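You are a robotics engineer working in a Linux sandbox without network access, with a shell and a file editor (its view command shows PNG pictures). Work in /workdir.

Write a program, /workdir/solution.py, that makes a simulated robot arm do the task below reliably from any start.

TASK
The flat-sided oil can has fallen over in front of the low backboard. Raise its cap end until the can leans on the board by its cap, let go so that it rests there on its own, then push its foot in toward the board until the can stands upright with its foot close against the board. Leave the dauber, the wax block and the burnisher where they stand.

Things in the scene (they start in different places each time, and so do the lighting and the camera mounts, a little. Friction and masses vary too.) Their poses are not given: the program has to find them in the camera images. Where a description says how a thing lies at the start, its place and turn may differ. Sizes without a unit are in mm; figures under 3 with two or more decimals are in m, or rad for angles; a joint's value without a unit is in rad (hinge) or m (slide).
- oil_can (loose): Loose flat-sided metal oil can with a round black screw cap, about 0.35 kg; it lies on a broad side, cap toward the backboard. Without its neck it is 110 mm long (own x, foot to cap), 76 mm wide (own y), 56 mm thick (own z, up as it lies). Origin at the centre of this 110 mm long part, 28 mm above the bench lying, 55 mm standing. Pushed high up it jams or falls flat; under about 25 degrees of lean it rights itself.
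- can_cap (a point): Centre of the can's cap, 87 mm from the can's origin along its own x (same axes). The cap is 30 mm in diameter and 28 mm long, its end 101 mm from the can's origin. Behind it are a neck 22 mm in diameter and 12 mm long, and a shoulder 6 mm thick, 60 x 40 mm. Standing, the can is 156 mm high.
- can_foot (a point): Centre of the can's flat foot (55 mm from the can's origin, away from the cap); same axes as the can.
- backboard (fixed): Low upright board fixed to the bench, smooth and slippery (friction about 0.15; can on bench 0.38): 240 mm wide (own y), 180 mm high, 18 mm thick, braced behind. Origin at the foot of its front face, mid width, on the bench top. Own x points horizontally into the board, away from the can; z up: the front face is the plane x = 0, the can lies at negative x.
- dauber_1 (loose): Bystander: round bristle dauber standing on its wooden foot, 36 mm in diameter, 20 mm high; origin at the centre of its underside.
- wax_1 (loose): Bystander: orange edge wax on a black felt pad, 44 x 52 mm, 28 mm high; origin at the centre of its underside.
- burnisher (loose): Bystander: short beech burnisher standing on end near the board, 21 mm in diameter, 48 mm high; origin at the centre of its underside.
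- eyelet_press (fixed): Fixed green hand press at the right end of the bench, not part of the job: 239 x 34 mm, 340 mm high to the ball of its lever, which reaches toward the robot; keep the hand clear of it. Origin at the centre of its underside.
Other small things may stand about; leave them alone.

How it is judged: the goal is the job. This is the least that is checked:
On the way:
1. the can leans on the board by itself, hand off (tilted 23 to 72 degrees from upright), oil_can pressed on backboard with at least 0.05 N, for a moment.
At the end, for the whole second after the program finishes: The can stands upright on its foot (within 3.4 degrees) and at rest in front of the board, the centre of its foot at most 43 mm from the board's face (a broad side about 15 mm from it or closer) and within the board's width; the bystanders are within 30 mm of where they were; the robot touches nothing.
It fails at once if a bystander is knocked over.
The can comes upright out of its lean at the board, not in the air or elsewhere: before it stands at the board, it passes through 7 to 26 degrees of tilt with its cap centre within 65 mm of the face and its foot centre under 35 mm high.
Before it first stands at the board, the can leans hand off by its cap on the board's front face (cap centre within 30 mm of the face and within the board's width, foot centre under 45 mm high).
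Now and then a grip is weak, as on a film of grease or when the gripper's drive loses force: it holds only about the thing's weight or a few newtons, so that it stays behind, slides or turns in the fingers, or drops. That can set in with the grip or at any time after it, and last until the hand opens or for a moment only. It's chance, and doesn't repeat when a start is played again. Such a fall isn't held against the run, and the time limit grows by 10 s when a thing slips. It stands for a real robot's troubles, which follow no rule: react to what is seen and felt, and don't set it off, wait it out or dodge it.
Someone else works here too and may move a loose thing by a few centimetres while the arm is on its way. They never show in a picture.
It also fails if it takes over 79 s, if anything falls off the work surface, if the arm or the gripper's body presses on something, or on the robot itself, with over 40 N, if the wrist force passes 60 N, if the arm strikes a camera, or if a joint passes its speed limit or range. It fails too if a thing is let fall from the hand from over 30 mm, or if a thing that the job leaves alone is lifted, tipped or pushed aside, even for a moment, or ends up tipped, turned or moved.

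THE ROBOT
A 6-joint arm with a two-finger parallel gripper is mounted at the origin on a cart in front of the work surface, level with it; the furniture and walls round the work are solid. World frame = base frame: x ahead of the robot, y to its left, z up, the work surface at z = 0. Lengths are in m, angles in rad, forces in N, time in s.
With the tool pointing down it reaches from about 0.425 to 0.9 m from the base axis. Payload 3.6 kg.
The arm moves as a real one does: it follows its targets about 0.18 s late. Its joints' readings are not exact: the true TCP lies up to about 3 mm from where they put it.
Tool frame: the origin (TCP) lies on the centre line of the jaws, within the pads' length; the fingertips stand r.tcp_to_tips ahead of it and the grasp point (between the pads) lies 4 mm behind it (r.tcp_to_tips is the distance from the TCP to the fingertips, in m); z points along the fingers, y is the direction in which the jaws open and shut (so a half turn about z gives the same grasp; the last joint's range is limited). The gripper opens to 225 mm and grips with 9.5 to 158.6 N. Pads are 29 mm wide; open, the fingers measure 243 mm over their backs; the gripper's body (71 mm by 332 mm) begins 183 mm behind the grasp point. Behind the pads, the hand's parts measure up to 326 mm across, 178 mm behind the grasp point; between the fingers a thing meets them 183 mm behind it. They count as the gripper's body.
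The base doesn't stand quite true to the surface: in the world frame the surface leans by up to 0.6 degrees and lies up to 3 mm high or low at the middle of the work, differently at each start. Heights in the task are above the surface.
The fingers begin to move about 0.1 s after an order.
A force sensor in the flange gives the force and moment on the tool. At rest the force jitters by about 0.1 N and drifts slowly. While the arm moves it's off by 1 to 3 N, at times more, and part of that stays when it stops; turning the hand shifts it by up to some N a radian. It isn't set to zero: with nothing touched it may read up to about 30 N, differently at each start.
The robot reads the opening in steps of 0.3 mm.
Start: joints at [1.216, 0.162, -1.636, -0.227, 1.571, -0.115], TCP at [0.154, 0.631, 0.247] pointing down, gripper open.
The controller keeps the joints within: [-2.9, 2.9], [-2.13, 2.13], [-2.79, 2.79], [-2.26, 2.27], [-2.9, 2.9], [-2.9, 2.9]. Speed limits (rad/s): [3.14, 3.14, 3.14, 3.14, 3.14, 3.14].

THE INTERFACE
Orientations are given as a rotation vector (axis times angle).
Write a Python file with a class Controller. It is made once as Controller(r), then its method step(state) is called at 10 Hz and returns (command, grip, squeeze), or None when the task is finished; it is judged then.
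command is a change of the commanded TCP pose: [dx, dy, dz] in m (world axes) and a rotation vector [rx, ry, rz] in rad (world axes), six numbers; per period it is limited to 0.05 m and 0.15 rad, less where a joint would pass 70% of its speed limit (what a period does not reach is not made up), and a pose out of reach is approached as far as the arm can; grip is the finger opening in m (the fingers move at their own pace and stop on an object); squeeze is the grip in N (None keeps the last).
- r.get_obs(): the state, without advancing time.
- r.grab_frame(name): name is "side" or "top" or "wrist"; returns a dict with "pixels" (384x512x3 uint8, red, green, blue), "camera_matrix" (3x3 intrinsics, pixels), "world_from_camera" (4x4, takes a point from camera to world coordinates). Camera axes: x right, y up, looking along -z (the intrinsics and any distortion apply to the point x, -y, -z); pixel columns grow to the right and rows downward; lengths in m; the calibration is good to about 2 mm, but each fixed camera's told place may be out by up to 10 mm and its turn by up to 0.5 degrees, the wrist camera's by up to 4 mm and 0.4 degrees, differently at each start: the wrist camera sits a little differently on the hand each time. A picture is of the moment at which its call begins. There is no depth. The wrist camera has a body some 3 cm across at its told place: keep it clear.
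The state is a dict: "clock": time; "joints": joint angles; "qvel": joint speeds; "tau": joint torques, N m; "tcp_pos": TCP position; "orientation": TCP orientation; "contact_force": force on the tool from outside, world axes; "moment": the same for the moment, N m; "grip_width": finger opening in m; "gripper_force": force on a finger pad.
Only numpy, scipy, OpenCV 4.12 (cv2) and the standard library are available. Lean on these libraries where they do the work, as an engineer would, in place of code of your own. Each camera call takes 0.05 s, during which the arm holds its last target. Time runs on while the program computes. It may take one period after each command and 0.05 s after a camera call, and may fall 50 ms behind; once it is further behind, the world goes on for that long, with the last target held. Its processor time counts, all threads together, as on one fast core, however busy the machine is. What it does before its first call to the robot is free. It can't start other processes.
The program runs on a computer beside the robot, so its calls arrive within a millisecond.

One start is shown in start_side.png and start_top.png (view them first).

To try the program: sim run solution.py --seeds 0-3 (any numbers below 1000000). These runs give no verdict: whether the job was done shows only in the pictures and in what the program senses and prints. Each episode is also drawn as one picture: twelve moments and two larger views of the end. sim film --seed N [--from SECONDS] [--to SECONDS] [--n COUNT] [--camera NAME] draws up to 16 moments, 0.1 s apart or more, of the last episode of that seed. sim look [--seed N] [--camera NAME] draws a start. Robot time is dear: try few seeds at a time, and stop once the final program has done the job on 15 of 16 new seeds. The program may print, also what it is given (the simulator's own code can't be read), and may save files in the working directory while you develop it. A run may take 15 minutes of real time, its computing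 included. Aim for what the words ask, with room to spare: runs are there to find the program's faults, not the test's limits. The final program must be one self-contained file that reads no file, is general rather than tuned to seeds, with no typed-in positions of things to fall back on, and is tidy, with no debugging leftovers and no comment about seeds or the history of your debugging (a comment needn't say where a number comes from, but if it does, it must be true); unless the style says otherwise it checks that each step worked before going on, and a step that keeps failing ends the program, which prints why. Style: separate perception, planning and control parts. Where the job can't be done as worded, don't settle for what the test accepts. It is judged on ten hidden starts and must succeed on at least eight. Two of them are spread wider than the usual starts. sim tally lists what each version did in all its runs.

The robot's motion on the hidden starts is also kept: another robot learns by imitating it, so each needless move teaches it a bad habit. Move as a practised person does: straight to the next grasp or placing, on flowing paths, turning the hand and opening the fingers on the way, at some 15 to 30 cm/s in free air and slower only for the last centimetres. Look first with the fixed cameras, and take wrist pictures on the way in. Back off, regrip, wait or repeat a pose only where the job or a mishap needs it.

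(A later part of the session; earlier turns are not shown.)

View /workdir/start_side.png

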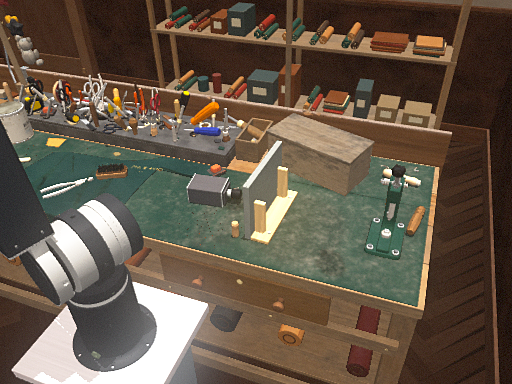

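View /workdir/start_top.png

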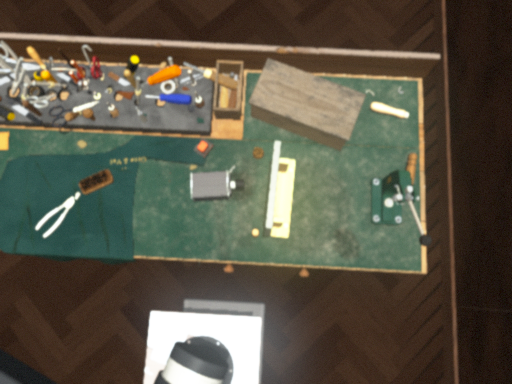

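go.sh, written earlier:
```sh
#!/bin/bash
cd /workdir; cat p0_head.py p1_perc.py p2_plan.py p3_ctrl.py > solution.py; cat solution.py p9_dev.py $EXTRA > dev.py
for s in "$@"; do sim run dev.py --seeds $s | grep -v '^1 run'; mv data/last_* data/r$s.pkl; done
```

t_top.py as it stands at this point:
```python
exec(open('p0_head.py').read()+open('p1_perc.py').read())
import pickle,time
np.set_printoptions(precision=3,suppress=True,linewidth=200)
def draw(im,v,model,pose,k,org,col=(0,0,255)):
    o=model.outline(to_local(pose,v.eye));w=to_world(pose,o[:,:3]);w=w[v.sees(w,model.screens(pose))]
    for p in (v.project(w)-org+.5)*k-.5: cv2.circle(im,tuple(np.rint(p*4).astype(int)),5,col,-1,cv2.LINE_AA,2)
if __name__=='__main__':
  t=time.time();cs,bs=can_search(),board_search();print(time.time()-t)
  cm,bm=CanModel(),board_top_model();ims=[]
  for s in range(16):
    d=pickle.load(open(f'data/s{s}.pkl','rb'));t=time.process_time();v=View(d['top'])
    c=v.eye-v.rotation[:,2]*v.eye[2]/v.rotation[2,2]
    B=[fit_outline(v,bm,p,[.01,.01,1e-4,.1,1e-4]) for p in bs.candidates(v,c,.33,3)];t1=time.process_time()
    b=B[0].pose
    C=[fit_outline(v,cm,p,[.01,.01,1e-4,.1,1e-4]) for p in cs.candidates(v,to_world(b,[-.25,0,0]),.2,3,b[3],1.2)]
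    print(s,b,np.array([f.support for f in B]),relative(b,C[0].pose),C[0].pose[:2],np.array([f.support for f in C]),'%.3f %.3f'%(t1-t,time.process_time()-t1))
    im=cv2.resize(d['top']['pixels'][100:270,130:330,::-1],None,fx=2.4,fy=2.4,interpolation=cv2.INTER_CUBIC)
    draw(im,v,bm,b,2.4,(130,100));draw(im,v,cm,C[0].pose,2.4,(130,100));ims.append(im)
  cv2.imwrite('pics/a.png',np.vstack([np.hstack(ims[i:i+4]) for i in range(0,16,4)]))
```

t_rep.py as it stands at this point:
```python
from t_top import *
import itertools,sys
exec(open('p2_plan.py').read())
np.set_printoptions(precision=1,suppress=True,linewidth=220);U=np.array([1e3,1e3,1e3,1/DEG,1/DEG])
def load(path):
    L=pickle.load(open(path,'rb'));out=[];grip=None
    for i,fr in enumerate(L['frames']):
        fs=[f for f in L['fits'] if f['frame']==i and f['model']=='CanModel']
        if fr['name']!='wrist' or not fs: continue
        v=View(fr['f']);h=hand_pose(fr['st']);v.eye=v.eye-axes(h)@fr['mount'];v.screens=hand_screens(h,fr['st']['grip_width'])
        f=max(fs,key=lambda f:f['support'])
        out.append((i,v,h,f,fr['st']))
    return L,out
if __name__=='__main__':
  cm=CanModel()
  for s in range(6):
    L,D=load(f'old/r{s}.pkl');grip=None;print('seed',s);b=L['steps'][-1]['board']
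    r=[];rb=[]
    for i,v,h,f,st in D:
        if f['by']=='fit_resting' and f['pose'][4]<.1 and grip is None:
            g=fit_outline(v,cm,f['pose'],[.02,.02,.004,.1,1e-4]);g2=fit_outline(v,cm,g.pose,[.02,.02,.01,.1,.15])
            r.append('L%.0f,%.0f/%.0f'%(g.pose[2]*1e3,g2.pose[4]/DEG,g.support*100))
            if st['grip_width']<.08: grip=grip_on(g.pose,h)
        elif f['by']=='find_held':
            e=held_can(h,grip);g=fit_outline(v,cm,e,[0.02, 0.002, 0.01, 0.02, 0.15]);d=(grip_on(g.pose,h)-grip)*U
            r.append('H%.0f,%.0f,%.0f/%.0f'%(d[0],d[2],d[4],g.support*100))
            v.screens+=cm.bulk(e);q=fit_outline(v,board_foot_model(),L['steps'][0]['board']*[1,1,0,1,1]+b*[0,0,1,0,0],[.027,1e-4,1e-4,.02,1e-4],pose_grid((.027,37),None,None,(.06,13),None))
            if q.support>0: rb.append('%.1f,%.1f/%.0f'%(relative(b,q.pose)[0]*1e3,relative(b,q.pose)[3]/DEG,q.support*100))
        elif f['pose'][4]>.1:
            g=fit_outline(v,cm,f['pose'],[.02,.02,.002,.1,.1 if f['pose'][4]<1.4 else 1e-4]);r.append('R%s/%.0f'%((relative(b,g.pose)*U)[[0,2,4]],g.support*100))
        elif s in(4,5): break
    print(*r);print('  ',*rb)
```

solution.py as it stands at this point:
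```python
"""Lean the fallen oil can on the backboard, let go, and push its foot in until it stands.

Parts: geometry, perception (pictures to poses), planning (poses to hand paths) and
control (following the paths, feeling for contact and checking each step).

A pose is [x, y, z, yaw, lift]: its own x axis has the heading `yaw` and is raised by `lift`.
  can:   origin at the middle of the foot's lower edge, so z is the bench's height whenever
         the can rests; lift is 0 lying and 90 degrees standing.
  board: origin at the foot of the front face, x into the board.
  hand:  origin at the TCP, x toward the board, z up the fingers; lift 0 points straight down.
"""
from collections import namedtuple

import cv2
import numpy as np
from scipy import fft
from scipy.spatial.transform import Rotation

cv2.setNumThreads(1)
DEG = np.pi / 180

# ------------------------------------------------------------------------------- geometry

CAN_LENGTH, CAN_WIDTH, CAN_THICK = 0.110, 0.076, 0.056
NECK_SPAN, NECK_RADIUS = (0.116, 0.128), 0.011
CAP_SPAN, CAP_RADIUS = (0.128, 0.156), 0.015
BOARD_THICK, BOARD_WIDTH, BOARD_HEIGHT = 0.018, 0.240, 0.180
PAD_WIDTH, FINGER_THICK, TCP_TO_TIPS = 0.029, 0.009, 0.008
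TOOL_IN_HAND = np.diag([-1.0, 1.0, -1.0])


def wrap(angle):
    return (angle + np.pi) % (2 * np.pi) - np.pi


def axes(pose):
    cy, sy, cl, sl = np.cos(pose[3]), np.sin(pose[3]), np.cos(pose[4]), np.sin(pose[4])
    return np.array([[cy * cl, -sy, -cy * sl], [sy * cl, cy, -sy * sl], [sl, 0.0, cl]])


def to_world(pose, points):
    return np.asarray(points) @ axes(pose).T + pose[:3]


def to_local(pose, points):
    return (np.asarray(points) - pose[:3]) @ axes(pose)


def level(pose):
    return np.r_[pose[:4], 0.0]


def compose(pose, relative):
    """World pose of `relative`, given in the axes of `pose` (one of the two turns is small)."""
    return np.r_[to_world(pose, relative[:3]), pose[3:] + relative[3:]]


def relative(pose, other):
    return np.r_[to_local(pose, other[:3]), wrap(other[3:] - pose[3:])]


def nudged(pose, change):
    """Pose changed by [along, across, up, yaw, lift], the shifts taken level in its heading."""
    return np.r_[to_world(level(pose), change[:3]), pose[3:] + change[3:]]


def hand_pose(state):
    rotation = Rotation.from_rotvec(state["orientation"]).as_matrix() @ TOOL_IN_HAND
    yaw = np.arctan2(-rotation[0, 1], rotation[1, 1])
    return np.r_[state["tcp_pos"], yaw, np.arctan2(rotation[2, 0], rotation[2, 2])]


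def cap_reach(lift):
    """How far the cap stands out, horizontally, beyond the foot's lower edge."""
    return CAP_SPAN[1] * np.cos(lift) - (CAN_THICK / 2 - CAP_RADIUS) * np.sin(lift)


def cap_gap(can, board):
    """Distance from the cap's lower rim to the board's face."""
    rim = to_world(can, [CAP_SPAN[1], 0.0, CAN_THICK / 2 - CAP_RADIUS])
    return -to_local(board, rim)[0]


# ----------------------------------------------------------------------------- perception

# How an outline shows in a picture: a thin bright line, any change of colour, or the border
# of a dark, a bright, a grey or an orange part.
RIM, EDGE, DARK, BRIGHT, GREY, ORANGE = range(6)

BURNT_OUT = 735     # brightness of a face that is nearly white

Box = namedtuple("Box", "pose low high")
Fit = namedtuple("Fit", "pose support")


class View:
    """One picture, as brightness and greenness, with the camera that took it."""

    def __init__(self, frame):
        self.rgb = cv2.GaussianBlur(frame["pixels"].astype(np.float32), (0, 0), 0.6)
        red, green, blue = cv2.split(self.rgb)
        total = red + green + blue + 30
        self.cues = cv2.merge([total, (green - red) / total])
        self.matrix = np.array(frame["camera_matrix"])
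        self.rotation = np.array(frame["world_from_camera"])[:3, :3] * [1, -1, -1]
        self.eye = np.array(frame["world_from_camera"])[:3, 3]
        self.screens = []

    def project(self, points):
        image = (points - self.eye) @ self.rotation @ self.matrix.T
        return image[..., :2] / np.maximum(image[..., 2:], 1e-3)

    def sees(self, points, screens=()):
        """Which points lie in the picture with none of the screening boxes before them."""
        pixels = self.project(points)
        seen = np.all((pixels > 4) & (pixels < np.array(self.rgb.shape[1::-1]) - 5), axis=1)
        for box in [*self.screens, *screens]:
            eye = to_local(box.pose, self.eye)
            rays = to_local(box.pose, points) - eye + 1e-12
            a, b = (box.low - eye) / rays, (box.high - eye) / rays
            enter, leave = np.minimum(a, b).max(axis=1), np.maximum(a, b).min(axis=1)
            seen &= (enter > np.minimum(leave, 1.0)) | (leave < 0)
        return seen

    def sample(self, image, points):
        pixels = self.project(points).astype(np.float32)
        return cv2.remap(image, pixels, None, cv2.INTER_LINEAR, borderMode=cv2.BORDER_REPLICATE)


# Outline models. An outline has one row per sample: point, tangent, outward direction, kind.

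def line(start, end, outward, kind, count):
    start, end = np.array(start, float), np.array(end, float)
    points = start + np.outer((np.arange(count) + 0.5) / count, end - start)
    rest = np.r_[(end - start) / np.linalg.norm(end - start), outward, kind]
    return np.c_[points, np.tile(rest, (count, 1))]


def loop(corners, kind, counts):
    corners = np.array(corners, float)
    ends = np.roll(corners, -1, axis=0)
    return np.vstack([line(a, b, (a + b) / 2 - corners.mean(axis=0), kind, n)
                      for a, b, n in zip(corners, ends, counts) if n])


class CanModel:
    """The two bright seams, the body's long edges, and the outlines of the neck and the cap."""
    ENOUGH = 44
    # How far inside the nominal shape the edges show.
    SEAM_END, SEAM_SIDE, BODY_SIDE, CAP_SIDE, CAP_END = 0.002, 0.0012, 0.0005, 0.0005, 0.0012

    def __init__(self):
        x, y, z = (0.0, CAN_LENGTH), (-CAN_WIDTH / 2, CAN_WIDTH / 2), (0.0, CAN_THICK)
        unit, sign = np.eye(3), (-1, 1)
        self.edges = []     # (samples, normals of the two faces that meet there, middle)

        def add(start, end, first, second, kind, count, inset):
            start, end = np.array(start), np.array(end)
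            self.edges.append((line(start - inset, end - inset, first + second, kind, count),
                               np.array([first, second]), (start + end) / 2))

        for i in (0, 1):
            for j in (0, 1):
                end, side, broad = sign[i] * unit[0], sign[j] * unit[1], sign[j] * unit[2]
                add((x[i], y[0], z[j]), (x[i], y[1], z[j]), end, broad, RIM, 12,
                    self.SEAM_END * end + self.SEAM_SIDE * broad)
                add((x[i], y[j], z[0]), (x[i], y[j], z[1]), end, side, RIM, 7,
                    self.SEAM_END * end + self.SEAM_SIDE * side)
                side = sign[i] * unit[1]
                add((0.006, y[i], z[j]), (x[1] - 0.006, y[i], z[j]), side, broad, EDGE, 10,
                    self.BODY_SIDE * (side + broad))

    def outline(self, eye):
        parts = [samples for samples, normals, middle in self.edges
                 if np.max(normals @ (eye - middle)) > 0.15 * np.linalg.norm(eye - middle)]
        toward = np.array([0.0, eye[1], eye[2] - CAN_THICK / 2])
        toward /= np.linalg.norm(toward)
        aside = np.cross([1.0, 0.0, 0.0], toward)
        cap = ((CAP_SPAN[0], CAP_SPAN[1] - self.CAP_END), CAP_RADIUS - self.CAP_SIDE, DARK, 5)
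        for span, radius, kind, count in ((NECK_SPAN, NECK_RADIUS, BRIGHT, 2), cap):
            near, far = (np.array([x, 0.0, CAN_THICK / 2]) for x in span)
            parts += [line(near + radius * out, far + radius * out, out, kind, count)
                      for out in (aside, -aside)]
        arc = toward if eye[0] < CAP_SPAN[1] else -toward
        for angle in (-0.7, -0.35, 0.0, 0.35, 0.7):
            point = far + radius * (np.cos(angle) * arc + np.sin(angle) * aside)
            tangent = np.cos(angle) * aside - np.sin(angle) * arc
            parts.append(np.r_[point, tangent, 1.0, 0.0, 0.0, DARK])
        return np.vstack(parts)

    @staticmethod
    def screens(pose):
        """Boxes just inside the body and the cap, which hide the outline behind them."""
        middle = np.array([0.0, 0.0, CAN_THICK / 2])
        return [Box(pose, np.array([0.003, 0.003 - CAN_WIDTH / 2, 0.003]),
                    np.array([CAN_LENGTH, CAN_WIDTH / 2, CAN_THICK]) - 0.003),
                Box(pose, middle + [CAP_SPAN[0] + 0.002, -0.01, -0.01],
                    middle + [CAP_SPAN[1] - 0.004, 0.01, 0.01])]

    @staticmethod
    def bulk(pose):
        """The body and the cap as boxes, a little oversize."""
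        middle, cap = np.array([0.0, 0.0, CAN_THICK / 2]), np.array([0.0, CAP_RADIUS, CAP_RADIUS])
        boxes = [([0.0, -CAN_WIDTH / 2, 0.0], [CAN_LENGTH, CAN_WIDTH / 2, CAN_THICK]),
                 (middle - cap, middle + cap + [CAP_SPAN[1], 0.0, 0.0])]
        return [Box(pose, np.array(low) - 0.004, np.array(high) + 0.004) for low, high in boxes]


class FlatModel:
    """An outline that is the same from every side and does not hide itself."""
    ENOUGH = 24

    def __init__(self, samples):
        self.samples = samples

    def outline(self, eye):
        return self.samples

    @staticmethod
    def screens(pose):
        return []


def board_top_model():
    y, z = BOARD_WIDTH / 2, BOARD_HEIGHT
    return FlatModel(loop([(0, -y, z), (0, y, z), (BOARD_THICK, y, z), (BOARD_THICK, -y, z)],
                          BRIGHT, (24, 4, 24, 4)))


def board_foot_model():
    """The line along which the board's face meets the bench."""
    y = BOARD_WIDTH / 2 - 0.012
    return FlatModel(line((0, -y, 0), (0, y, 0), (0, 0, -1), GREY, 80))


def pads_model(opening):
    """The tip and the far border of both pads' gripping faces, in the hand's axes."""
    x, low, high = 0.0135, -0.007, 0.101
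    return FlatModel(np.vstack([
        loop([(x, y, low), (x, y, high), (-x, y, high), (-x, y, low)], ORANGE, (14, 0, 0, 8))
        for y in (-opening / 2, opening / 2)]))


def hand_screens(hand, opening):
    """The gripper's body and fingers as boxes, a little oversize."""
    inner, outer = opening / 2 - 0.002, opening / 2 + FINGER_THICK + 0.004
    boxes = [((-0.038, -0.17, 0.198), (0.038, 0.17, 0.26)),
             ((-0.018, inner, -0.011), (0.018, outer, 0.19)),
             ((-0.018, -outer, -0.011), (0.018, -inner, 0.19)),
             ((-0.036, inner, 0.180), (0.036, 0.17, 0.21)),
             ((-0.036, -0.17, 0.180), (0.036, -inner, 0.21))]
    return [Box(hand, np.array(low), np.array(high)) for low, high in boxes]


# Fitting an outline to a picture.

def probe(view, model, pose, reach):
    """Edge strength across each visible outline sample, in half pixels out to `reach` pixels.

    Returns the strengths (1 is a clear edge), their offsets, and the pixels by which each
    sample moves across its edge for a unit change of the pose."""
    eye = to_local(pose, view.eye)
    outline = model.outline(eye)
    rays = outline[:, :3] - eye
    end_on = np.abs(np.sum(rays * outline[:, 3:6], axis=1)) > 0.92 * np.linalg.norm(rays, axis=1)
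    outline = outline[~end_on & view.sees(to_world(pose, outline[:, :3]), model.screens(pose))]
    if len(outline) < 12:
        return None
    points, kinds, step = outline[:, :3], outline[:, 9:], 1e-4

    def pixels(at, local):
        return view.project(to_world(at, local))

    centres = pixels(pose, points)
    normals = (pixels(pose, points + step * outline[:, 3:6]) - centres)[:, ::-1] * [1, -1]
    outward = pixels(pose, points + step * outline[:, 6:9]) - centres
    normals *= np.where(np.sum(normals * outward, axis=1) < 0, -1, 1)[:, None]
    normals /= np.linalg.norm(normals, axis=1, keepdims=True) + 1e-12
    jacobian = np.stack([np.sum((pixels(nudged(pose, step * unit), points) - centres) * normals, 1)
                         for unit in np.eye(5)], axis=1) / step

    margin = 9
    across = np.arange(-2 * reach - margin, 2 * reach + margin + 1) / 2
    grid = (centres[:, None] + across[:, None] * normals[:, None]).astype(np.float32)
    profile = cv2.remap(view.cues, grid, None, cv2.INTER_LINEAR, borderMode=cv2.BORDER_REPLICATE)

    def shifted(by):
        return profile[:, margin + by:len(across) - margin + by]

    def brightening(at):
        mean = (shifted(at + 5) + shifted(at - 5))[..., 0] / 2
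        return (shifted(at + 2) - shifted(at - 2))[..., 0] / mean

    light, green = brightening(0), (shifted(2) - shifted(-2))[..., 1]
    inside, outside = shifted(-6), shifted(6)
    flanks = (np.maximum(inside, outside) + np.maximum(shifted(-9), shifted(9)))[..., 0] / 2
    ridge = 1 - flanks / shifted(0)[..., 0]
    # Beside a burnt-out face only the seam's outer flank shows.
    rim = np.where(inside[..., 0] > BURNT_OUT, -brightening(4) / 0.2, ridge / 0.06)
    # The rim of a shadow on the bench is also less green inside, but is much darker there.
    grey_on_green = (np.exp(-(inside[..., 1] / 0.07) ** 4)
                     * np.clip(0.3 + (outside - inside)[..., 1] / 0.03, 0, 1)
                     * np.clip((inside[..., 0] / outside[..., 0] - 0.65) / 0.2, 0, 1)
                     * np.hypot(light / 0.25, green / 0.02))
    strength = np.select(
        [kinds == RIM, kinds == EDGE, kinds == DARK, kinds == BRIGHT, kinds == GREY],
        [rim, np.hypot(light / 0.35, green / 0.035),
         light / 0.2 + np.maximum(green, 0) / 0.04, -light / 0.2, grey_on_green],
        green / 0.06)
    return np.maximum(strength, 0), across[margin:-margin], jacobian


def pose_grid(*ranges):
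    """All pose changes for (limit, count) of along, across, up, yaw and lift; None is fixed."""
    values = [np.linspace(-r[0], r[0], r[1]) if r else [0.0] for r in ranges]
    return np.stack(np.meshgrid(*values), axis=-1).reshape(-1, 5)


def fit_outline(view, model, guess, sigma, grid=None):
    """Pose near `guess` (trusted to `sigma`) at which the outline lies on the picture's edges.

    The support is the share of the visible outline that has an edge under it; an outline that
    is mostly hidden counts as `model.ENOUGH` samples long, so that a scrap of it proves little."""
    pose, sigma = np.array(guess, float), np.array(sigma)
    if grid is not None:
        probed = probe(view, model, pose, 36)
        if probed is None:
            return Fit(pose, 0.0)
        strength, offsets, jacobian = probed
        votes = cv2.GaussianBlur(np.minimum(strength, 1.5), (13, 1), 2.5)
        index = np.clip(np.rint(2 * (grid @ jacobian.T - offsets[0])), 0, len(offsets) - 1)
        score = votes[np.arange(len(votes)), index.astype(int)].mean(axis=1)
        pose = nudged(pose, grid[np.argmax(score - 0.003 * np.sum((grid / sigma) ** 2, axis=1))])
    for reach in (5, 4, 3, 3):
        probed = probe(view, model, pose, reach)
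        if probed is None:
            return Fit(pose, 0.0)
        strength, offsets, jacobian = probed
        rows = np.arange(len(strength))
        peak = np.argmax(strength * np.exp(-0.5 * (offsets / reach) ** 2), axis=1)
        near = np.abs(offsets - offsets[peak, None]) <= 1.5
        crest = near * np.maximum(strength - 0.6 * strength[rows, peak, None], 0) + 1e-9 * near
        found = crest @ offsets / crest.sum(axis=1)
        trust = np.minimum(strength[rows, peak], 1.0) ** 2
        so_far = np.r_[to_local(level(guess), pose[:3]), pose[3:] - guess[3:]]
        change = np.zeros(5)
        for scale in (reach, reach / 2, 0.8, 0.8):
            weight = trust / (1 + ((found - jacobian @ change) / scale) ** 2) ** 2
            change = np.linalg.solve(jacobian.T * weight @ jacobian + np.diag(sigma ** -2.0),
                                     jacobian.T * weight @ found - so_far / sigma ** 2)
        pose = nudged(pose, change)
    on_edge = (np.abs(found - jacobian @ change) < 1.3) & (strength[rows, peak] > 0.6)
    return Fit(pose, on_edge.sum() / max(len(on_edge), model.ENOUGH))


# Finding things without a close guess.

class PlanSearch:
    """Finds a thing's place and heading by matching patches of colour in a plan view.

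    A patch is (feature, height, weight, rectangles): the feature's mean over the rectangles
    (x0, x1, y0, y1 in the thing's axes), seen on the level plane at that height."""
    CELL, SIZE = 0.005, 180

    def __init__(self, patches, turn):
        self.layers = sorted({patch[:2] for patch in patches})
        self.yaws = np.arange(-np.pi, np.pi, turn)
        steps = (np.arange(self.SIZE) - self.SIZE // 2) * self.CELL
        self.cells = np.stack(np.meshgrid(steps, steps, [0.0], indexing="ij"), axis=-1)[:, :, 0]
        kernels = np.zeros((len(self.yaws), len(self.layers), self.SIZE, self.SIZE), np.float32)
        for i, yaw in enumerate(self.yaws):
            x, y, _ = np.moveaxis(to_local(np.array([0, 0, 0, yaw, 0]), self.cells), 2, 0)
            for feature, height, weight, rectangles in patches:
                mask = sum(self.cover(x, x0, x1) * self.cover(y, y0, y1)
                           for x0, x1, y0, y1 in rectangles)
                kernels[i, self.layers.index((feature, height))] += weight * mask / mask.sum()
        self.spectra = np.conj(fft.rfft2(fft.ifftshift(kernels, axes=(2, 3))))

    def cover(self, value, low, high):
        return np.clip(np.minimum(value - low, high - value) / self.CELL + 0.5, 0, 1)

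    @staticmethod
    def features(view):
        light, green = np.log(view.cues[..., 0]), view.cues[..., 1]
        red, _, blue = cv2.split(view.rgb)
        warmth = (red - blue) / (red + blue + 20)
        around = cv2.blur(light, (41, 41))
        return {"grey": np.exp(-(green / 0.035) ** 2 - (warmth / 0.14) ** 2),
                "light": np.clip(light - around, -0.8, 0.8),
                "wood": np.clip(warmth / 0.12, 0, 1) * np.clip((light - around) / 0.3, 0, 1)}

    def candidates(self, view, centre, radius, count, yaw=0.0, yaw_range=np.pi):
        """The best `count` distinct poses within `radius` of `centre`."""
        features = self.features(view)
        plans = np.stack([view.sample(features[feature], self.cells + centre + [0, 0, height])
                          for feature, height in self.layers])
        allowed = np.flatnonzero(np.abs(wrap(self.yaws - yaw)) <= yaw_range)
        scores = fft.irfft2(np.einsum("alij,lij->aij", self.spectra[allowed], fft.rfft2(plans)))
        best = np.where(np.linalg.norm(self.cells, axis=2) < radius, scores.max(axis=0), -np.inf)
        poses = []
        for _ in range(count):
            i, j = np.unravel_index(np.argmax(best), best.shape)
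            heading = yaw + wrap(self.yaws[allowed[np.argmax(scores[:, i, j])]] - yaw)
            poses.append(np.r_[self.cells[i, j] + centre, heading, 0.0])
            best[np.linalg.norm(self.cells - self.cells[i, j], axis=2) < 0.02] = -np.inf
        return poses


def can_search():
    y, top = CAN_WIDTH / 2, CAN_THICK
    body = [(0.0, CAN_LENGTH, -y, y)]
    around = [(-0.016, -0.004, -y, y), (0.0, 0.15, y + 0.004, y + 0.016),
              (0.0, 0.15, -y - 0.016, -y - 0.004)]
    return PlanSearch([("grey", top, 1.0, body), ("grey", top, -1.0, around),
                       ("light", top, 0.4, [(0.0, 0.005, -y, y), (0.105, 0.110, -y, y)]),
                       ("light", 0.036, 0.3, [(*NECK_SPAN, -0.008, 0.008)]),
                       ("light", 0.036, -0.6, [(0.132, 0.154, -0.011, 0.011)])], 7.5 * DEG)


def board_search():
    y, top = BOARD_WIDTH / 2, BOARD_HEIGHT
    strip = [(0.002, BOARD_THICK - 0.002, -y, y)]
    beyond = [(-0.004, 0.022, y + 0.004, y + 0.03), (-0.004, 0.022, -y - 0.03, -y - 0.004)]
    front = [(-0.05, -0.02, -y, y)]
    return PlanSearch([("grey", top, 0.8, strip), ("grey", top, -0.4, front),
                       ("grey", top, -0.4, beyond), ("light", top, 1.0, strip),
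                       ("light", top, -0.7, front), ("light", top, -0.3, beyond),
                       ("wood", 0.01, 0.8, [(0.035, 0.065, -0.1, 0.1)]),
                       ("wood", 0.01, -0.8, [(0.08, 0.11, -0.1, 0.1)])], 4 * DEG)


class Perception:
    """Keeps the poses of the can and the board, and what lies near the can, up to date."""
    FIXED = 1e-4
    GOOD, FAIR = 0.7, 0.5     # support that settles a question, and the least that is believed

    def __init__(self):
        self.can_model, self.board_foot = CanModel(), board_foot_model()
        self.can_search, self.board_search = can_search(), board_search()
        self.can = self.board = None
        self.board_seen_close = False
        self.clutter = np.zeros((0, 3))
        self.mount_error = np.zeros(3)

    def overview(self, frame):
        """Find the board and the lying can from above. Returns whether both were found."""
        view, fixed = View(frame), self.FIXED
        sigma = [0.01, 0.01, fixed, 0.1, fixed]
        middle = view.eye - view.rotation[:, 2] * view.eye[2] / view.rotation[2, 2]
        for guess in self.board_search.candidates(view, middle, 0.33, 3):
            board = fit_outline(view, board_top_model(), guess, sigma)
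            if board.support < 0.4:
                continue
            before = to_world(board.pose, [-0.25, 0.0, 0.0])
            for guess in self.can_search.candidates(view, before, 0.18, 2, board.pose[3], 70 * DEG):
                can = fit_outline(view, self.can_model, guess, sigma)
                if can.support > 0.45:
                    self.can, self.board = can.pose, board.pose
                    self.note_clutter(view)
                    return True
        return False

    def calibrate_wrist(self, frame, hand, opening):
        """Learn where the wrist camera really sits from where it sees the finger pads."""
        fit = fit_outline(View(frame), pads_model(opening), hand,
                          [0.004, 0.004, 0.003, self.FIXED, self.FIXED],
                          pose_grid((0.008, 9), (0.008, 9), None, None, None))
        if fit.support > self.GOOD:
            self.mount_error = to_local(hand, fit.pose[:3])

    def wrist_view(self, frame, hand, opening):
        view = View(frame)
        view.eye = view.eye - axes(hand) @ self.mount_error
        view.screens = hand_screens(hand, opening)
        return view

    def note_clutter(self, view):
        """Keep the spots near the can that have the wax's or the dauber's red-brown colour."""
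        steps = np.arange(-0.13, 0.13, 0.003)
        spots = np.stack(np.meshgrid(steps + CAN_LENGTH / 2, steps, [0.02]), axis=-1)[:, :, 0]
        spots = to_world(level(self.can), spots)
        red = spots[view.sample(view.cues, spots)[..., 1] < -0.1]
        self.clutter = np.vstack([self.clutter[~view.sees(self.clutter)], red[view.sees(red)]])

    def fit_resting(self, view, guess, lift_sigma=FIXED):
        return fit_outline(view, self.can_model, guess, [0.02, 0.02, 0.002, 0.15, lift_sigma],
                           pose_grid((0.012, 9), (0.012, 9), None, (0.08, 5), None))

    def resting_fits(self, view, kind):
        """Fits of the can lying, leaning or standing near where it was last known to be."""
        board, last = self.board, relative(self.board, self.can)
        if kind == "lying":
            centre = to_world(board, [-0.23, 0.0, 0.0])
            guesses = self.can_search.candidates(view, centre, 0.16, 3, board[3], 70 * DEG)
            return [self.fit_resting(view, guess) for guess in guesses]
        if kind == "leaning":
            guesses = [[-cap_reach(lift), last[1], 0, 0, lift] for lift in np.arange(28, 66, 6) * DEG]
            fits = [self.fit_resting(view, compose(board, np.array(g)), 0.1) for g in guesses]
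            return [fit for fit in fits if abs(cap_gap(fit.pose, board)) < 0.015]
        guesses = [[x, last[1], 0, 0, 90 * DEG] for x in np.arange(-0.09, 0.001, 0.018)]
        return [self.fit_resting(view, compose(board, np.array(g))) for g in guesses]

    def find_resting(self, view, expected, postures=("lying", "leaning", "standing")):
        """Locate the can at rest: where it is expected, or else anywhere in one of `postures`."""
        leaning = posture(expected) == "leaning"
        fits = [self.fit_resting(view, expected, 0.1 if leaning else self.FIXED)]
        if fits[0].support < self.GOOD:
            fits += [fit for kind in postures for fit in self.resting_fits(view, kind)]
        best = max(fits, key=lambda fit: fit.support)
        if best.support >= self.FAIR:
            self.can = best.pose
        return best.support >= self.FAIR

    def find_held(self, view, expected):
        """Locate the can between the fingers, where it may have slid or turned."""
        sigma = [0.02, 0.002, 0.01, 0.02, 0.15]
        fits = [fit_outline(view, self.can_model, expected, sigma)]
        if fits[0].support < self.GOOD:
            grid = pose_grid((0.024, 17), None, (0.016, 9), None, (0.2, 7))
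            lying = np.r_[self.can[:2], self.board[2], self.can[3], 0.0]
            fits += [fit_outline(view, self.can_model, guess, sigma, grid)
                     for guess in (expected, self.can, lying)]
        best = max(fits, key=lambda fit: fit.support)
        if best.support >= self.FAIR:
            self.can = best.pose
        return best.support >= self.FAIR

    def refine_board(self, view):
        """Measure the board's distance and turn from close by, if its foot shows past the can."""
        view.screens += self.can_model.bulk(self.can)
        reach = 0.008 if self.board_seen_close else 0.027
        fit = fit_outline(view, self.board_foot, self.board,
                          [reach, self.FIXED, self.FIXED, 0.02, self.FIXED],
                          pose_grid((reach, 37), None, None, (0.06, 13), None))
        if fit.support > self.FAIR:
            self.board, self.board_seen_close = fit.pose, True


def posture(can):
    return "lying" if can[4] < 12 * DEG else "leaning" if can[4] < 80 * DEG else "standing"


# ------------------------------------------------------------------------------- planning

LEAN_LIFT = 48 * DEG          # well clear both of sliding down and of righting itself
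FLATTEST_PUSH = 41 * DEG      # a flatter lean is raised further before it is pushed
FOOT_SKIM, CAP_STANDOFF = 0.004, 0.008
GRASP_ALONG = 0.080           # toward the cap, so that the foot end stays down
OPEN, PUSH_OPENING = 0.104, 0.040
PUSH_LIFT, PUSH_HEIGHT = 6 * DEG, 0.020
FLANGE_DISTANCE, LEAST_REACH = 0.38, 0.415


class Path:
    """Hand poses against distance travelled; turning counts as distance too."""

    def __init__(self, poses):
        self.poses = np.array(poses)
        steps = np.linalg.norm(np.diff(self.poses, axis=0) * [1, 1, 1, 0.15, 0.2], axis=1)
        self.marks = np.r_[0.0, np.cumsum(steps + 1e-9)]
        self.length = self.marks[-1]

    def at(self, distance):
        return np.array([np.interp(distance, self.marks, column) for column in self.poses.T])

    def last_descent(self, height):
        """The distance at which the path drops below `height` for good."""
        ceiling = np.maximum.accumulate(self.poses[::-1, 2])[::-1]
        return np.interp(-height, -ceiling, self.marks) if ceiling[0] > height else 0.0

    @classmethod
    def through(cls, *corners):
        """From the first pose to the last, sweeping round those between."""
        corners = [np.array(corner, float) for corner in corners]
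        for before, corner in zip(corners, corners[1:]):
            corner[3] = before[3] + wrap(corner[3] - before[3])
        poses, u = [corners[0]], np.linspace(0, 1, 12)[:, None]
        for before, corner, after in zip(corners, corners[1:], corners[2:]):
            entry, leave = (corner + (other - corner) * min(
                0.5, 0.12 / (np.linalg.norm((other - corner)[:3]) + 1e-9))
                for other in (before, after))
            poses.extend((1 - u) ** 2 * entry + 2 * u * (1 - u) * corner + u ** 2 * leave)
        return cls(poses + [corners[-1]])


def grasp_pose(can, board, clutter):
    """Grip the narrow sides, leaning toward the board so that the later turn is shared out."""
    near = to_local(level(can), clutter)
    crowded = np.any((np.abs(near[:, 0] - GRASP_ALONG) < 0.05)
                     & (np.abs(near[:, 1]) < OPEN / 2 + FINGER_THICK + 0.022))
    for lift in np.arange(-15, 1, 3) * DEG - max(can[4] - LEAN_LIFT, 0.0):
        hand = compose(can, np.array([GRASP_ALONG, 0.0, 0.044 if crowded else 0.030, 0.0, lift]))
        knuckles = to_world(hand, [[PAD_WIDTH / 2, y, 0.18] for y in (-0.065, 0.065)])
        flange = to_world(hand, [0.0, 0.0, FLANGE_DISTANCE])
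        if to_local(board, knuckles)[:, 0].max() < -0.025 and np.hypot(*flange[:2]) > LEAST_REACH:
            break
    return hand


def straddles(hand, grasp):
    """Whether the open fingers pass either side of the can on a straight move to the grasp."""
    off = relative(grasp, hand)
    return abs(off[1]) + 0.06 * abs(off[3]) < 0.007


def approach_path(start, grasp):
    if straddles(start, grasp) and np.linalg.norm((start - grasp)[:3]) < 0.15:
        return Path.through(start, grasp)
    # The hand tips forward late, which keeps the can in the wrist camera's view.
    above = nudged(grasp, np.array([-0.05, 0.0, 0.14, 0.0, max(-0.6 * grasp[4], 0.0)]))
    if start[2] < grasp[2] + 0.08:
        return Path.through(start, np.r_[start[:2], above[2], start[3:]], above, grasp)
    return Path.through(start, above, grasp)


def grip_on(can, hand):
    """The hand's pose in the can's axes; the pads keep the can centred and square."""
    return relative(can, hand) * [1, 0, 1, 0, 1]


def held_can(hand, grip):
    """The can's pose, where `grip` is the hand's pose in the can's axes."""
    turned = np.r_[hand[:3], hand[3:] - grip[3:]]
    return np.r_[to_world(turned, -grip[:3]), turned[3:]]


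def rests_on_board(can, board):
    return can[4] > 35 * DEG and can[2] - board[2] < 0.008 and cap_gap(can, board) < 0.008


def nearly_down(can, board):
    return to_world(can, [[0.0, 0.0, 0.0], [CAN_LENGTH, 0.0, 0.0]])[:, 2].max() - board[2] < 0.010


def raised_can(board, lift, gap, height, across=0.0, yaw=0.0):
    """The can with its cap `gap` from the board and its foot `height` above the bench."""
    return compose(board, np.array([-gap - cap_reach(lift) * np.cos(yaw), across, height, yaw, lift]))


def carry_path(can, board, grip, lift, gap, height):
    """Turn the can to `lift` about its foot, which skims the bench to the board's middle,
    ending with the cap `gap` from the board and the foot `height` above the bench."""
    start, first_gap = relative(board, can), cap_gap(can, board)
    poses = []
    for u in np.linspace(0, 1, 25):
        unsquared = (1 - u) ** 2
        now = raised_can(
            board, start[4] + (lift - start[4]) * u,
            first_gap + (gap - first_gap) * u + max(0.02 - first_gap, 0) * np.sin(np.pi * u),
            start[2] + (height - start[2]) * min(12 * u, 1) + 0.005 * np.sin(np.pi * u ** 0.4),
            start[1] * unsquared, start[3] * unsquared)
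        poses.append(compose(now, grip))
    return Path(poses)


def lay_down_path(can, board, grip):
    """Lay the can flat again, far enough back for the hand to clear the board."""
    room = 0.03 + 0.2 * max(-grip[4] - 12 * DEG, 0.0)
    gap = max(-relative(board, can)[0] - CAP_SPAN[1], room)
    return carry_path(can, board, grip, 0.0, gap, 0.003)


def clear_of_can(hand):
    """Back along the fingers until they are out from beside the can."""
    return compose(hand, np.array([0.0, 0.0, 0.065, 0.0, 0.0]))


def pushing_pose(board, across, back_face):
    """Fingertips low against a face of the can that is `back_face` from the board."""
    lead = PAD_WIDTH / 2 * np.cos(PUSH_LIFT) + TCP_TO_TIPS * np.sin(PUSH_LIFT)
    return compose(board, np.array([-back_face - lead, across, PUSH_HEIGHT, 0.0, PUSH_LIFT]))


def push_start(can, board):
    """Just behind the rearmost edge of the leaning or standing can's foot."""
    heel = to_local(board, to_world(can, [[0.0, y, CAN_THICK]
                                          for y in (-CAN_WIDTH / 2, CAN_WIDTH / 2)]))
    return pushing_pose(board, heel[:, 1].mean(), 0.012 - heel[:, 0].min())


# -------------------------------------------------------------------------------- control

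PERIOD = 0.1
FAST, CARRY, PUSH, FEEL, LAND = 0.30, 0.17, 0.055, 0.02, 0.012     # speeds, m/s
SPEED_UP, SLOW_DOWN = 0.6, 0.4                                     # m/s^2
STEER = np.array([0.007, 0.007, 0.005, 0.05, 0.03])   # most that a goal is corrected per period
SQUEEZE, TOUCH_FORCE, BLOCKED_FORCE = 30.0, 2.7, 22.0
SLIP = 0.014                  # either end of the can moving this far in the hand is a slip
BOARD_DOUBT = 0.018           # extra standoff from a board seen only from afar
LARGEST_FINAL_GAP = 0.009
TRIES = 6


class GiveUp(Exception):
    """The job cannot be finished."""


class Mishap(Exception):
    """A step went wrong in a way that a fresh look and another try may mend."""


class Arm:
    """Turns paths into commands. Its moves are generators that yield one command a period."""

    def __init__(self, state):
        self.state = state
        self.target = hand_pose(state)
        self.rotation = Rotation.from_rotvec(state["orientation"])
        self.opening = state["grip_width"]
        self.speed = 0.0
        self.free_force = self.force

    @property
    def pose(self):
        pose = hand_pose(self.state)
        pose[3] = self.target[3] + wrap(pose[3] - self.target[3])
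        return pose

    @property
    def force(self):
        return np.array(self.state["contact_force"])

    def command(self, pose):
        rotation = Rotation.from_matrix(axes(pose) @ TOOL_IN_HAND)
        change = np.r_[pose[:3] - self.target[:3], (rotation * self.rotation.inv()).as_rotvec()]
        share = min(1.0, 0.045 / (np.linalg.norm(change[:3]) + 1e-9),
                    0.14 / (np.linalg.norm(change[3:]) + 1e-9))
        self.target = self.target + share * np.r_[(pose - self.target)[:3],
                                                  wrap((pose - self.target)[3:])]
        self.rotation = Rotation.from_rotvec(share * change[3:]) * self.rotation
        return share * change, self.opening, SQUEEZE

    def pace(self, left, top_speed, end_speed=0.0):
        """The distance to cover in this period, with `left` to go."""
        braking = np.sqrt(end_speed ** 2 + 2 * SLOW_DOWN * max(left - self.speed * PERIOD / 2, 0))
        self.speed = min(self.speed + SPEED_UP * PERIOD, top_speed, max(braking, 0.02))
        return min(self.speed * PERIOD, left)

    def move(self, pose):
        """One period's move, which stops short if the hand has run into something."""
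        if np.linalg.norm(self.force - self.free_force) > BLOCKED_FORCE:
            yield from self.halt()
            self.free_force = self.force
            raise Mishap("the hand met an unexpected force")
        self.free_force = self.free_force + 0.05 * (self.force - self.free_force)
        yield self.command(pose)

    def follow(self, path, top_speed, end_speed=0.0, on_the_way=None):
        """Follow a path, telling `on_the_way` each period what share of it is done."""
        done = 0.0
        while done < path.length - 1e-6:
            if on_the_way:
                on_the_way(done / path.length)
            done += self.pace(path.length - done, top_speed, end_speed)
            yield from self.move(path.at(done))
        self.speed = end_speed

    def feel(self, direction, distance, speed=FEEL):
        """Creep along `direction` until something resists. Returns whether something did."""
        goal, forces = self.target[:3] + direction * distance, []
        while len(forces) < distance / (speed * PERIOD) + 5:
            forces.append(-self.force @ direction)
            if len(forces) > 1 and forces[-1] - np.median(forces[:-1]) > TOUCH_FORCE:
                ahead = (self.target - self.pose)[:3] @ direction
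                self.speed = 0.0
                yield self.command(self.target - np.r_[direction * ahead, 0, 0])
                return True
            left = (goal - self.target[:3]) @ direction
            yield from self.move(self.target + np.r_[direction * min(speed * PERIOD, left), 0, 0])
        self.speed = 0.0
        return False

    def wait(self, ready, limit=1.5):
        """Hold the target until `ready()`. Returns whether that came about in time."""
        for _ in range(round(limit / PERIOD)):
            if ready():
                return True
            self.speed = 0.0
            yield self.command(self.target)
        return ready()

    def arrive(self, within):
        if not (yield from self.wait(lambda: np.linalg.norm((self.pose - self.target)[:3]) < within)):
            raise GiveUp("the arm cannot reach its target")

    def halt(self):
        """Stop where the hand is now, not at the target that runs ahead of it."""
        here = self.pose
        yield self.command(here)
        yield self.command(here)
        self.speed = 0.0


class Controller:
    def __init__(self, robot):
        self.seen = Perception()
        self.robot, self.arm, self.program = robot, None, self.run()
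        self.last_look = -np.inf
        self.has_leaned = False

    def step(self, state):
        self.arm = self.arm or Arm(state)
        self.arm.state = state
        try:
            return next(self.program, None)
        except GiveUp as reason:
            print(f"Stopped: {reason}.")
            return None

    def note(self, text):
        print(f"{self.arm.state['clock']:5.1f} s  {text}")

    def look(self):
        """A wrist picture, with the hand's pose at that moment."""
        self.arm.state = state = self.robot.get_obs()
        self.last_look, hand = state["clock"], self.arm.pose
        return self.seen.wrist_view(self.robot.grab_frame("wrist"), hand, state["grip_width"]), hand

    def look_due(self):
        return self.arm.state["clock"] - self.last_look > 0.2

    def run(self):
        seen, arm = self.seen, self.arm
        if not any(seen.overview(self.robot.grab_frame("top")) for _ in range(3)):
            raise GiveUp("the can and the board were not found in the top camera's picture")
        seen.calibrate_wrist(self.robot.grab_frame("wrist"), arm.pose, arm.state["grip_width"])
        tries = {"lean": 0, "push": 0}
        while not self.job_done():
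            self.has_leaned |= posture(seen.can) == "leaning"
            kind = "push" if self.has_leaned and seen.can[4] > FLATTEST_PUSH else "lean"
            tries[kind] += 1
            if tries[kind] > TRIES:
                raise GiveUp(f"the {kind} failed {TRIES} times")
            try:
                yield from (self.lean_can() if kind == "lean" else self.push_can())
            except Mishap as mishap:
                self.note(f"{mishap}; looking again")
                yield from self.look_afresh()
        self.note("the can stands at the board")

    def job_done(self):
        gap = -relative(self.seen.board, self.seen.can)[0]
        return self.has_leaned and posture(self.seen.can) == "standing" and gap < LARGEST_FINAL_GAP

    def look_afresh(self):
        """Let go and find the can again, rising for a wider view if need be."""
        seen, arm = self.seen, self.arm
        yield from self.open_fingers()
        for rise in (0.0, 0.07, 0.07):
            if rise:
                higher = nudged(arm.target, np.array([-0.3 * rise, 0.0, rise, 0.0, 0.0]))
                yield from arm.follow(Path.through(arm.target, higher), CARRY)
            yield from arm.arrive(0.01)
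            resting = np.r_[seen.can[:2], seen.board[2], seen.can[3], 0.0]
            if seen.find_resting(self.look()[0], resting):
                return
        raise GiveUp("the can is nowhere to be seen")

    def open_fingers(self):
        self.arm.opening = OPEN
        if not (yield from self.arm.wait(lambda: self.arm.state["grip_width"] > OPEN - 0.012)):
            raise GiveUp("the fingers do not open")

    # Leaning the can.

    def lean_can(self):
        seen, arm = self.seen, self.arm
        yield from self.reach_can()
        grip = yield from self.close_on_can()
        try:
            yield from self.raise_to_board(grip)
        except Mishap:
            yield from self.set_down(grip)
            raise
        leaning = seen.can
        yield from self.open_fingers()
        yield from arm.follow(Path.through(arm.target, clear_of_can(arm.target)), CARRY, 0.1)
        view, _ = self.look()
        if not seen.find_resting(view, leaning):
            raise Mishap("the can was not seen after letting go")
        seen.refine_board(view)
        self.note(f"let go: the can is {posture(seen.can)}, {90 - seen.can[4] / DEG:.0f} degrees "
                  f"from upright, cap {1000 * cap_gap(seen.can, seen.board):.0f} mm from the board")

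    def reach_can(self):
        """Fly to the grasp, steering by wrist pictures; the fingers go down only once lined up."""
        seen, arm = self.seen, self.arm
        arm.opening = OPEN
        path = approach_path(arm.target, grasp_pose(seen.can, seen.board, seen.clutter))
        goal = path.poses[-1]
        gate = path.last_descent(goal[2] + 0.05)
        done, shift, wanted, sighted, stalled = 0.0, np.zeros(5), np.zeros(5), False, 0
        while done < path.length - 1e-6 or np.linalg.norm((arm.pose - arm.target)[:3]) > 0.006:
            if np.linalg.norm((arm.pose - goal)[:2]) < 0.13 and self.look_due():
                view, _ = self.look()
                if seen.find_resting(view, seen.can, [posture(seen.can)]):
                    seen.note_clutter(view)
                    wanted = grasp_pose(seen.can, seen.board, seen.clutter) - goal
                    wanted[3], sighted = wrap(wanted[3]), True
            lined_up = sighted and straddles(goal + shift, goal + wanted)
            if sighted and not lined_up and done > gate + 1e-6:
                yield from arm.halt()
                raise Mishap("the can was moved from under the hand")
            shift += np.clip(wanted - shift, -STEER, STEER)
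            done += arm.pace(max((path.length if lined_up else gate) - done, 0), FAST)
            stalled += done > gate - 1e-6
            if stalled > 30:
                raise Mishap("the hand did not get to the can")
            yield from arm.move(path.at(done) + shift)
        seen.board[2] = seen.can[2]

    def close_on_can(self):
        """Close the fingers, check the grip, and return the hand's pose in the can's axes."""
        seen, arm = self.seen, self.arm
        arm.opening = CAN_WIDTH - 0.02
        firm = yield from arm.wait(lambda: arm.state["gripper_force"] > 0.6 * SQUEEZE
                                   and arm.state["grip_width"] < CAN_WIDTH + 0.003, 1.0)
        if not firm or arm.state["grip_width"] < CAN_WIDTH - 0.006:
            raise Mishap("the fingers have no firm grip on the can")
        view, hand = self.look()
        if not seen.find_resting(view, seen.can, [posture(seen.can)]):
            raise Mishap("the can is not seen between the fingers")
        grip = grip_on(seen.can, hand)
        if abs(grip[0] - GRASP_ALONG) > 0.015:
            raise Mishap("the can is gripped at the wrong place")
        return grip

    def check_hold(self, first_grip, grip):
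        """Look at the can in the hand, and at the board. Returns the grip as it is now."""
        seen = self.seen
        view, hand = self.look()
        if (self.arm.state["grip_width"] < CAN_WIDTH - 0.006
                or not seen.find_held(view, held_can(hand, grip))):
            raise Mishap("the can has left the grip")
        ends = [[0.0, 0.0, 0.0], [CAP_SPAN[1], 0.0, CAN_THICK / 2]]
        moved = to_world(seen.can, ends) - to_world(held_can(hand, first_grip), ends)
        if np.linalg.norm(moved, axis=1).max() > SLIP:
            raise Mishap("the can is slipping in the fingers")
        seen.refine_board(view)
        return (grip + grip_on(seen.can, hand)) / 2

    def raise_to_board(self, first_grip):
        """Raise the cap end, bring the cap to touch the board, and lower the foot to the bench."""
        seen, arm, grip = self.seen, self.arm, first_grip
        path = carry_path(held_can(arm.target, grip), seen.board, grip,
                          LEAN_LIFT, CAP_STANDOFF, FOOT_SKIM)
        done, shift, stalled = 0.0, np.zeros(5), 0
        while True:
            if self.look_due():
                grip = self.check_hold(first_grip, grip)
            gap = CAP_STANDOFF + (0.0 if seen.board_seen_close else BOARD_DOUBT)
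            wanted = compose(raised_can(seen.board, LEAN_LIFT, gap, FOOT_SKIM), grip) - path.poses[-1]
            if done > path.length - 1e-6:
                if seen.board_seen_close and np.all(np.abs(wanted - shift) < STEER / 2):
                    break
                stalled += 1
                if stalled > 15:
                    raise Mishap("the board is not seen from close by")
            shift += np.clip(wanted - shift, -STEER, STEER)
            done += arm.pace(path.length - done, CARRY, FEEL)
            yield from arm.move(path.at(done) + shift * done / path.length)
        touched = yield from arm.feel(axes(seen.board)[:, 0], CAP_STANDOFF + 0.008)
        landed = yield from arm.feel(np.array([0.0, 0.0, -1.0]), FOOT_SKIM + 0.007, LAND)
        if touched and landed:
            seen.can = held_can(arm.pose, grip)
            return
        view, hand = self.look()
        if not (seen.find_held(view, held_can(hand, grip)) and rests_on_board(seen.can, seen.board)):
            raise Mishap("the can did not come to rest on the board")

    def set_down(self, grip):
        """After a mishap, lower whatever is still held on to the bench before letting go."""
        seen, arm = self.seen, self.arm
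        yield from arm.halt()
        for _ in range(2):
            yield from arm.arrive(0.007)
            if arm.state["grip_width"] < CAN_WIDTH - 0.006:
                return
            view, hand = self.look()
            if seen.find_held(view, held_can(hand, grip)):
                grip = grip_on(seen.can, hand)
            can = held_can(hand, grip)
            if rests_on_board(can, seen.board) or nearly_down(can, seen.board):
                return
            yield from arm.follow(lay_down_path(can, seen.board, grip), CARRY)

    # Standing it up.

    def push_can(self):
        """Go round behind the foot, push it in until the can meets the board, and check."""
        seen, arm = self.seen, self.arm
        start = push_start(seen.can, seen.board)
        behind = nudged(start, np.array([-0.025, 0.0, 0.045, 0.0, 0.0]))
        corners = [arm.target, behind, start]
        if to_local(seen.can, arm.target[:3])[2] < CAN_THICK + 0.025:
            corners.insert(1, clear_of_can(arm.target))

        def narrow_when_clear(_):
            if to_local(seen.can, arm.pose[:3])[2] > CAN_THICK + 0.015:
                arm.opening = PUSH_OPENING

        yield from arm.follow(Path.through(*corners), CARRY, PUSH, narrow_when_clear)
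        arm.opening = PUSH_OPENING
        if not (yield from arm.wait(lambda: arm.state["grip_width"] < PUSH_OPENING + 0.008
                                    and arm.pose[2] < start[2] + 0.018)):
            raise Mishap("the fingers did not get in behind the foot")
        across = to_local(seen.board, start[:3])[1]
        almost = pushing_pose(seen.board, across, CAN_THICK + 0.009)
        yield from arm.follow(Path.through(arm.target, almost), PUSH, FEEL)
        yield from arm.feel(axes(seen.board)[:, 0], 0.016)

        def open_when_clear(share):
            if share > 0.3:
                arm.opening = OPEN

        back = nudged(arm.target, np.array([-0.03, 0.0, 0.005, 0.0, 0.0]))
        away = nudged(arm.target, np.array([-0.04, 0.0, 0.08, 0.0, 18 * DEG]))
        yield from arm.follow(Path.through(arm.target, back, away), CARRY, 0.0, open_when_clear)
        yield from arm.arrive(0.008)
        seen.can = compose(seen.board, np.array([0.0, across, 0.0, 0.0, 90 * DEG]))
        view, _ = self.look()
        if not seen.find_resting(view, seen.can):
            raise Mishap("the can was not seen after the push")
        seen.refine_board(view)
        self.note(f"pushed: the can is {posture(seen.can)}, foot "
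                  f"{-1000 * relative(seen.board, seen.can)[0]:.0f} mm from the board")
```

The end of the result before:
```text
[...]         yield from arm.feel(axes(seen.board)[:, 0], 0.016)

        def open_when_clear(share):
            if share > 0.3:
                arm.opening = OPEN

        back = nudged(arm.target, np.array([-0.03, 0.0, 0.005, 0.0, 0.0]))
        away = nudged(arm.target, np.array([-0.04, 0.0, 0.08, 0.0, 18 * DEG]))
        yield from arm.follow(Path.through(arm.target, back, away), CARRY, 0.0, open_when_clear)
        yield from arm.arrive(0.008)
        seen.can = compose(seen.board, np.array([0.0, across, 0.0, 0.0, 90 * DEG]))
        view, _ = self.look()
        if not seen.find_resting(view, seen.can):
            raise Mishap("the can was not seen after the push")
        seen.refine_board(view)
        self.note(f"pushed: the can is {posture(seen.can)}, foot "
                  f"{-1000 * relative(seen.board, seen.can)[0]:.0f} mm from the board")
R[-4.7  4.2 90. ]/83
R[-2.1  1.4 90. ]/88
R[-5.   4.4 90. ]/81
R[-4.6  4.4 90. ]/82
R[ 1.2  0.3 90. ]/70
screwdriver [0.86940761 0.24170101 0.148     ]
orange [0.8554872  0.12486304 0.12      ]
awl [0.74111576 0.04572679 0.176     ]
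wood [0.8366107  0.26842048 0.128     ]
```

```bash
cd /workdir; python3 - <<'E'
def rep(f,*pairs):
    s=open(f).read()
    for a,b in pairs:
        assert a in s,a
        s=s.replace(a,b)
    open(f,'w').write(s)
rep('p1_perc.py',("            guesses = [[-cap_reach(lift), last[1], 0, 0, lift] for lift in np.arange(28, 66, 6) * DEG]","            lifts = np.arange(28, 66, 6) * DEG\n            guesses = [[-cap_reach(lift), last[1], 0, 0, lift] for lift in lifts]"),
('"""Fits of the can lying, leaning or standing near where it was last known to be."""','"""Fits of the can lying before the board, or leaning or standing where it last was."""'))
rep('p2_plan.py',("    return compose(board, np.array([-gap - cap_reach(lift) * np.cos(yaw), across, height, yaw, lift]))","    distance = gap + cap_reach(lift) * np.cos(yaw)\n    return compose(board, np.array([-distance, across, height, yaw, lift]))"),
("FLANGE_DISTANCE, LEAST_REACH = 0.38, 0.415","WRIST_DISTANCE = 0.38         # from the TCP up to the wrist joint\nLEAST_REACH = 0.415           # nearest that the wrist should come to the base axis"),
("flange = to_world(hand, [0.0, 0.0, FLANGE_DISTANCE])","wrist = to_world(hand, [0.0, 0.0, WRIST_DISTANCE])"),("*flange[","*wrist["))
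rep('p3_ctrl.py',("        if not (yield from self.wait(lambda: np.linalg.norm((self.pose - self.target)[:3]) < within)):","        if not (yield from self.wait(lambda: self.lag < within)):"),
("    @property\n    def force(self):","    @property\n    def lag(self):\n        return np.linalg.norm((self.pose - self.target)[:3])\n\n    @property\n    def force(self):"),
("np.linalg.norm((arm.pose - arm.target)[:3]) > 0.006","arm.lag > 0.006"),
("            wanted = compose(raised_can(seen.board, LEAN_LIFT, gap, FOOT_SKIM), grip) - path.poses[-1]","            goal = compose(raised_can(seen.board, LEAN_LIFT, gap, FOOT_SKIM), grip)\n            wanted = goal - path.poses[-1]"),
("        if not (seen.find_held(view, held_can(hand, grip)) and rests_on_board(seen.can, seen.board)):","        found = seen.find_held(view, held_can(hand, grip))\n        if not (found and rests_on_board(seen.can, seen.board)):"))
E
./go.sh; wc -l solution.py; grep -c '^def \|^class ' solution.py; grep '^def \|^class ' solution.py | sort | uniq -d; sim run solution.py --seeds 100-107
```

```text
1035 solution.py
46
seed 100: ran (14.73 s, 0.23 s of it while the program computed)
  peaks (forces smoothed over 0.04 s; joint_speed as a share of its limit): {'wrist_N': 15.37, 'joint_speed': 0.27}
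  printed:
      8.5 s  let go: the can is leaning, 41 degrees from upright, cap 4 mm from the board
     13.2 s  pushed: the can is standing, foot 3 mm from the board
     13.2 s  the can stands at the board
seed 101: ran (14.67 s, 0.07 s of it while the program computed)
  peaks (forces smoothed over 0.04 s; joint_speed as a share of its limit): {'wrist_N': 20.36, 'joint_speed': 0.25}
  printed:
      8.4 s  let go: the can is leaning, 40 degrees from upright, cap 1 mm from the board
     13.3 s  pushed: the can is standing, foot 2 mm from the board
     13.3 s  the can stands at the board
seed 102: ran (15.02 s, 0.07 s of it while the program computed)
  peaks (forces smoothed over 0.04 s; joint_speed as a share of its limit): {'wrist_N': 20.74, 'joint_speed': 0.26}
  printed:
      8.9 s  let go: the can is leaning, 39 degrees from upright, cap 0 mm from the board
     13.7 s  pushed: the can is standing, foot 1 mm from the board
     13.7 s  the can stands at the board
seed 103: ran (14.35 s)
  peaks (forces smoothed over 0.04 s; joint_speed as a share of its limit): {'wrist_N': 11.95, 'joint_speed': 0.34}
  printed:
      8.3 s  let go: the can is leaning, 39 degrees from upright, cap 3 mm from the board
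     13.0 s  pushed: the can is standing, foot 4 mm from the board
     13.0 s  the can stands at the board
seed 104: ran (14.9 s)
  peaks (forces smoothed over 0.04 s; joint_speed as a share of its limit): {'wrist_N': 18.12, 'joint_speed': 0.23}
  printed:
      8.7 s  let go: the can is leaning, 40 degrees from upright, cap -1 mm from the board
     13.6 s  pushed: the can is standing, foot 1 mm from the board
     13.6 s  the can stands at the board
seed 105: ran (14.22 s, 0.23 s of it while the program computed)
  peaks (forces smoothed over 0.04 s; joint_speed as a share of its limit): {'wrist_N': 25.92, 'joint_speed': 0.27}
  printed:
      7.0 s  the hand met an unexpected force; looking again
      7.7 s  the hand met an unexpected force; looking again
     12.9 s  pushed: the can is standing, foot 2 mm from the board
     12.9 s  the can stands at the board
seed 106: ran (15.19 s, 0.09 s of it while the program computed)
  peaks (forces smoothed over 0.04 s; joint_speed as a share of its limit): {'wrist_N': 27.74, 'joint_speed': 0.27}
  printed:
      9.0 s  let go: the can is leaning, 39 degrees from upright, cap -0 mm from the board
     13.8 s  pushed: the can is standing, foot 2 mm from the board
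     13.8 s  the can stands at the board
seed 107: ran (14.3 s)
  peaks (forces smoothed over 0.04 s; joint_speed as a share of its limit): {'wrist_N': 12.58, 'joint_speed': 0.35}
  printed:
      8.2 s  let go: the can is leaning, 40 degrees from upright, cap 1 mm from the board
     12.9 s  pushed: the can is standing, foot 1 mm from the board
     12.9 s  the can stands at the board
seed 100 drawn, picture: /workdir/pics/film_41_100.png
seed 101 drawn, picture: /workdir/pics/film_41_101.png
seed 102 drawn, picture: /workdir/pics/film_41_102.png
seed 103 drawn, picture: /workdir/pics/film_41_103.png
seed 104 drawn, picture: /workdir/pics/film_41_104.png
seed 105 drawn, picture: /workdir/pics/film_41_105.png
seed 106 drawn, picture: /workdir/pics/film_41_106.png
seed 107 drawn, picture: /workdir/pics/film_41_107.png
8 run
```

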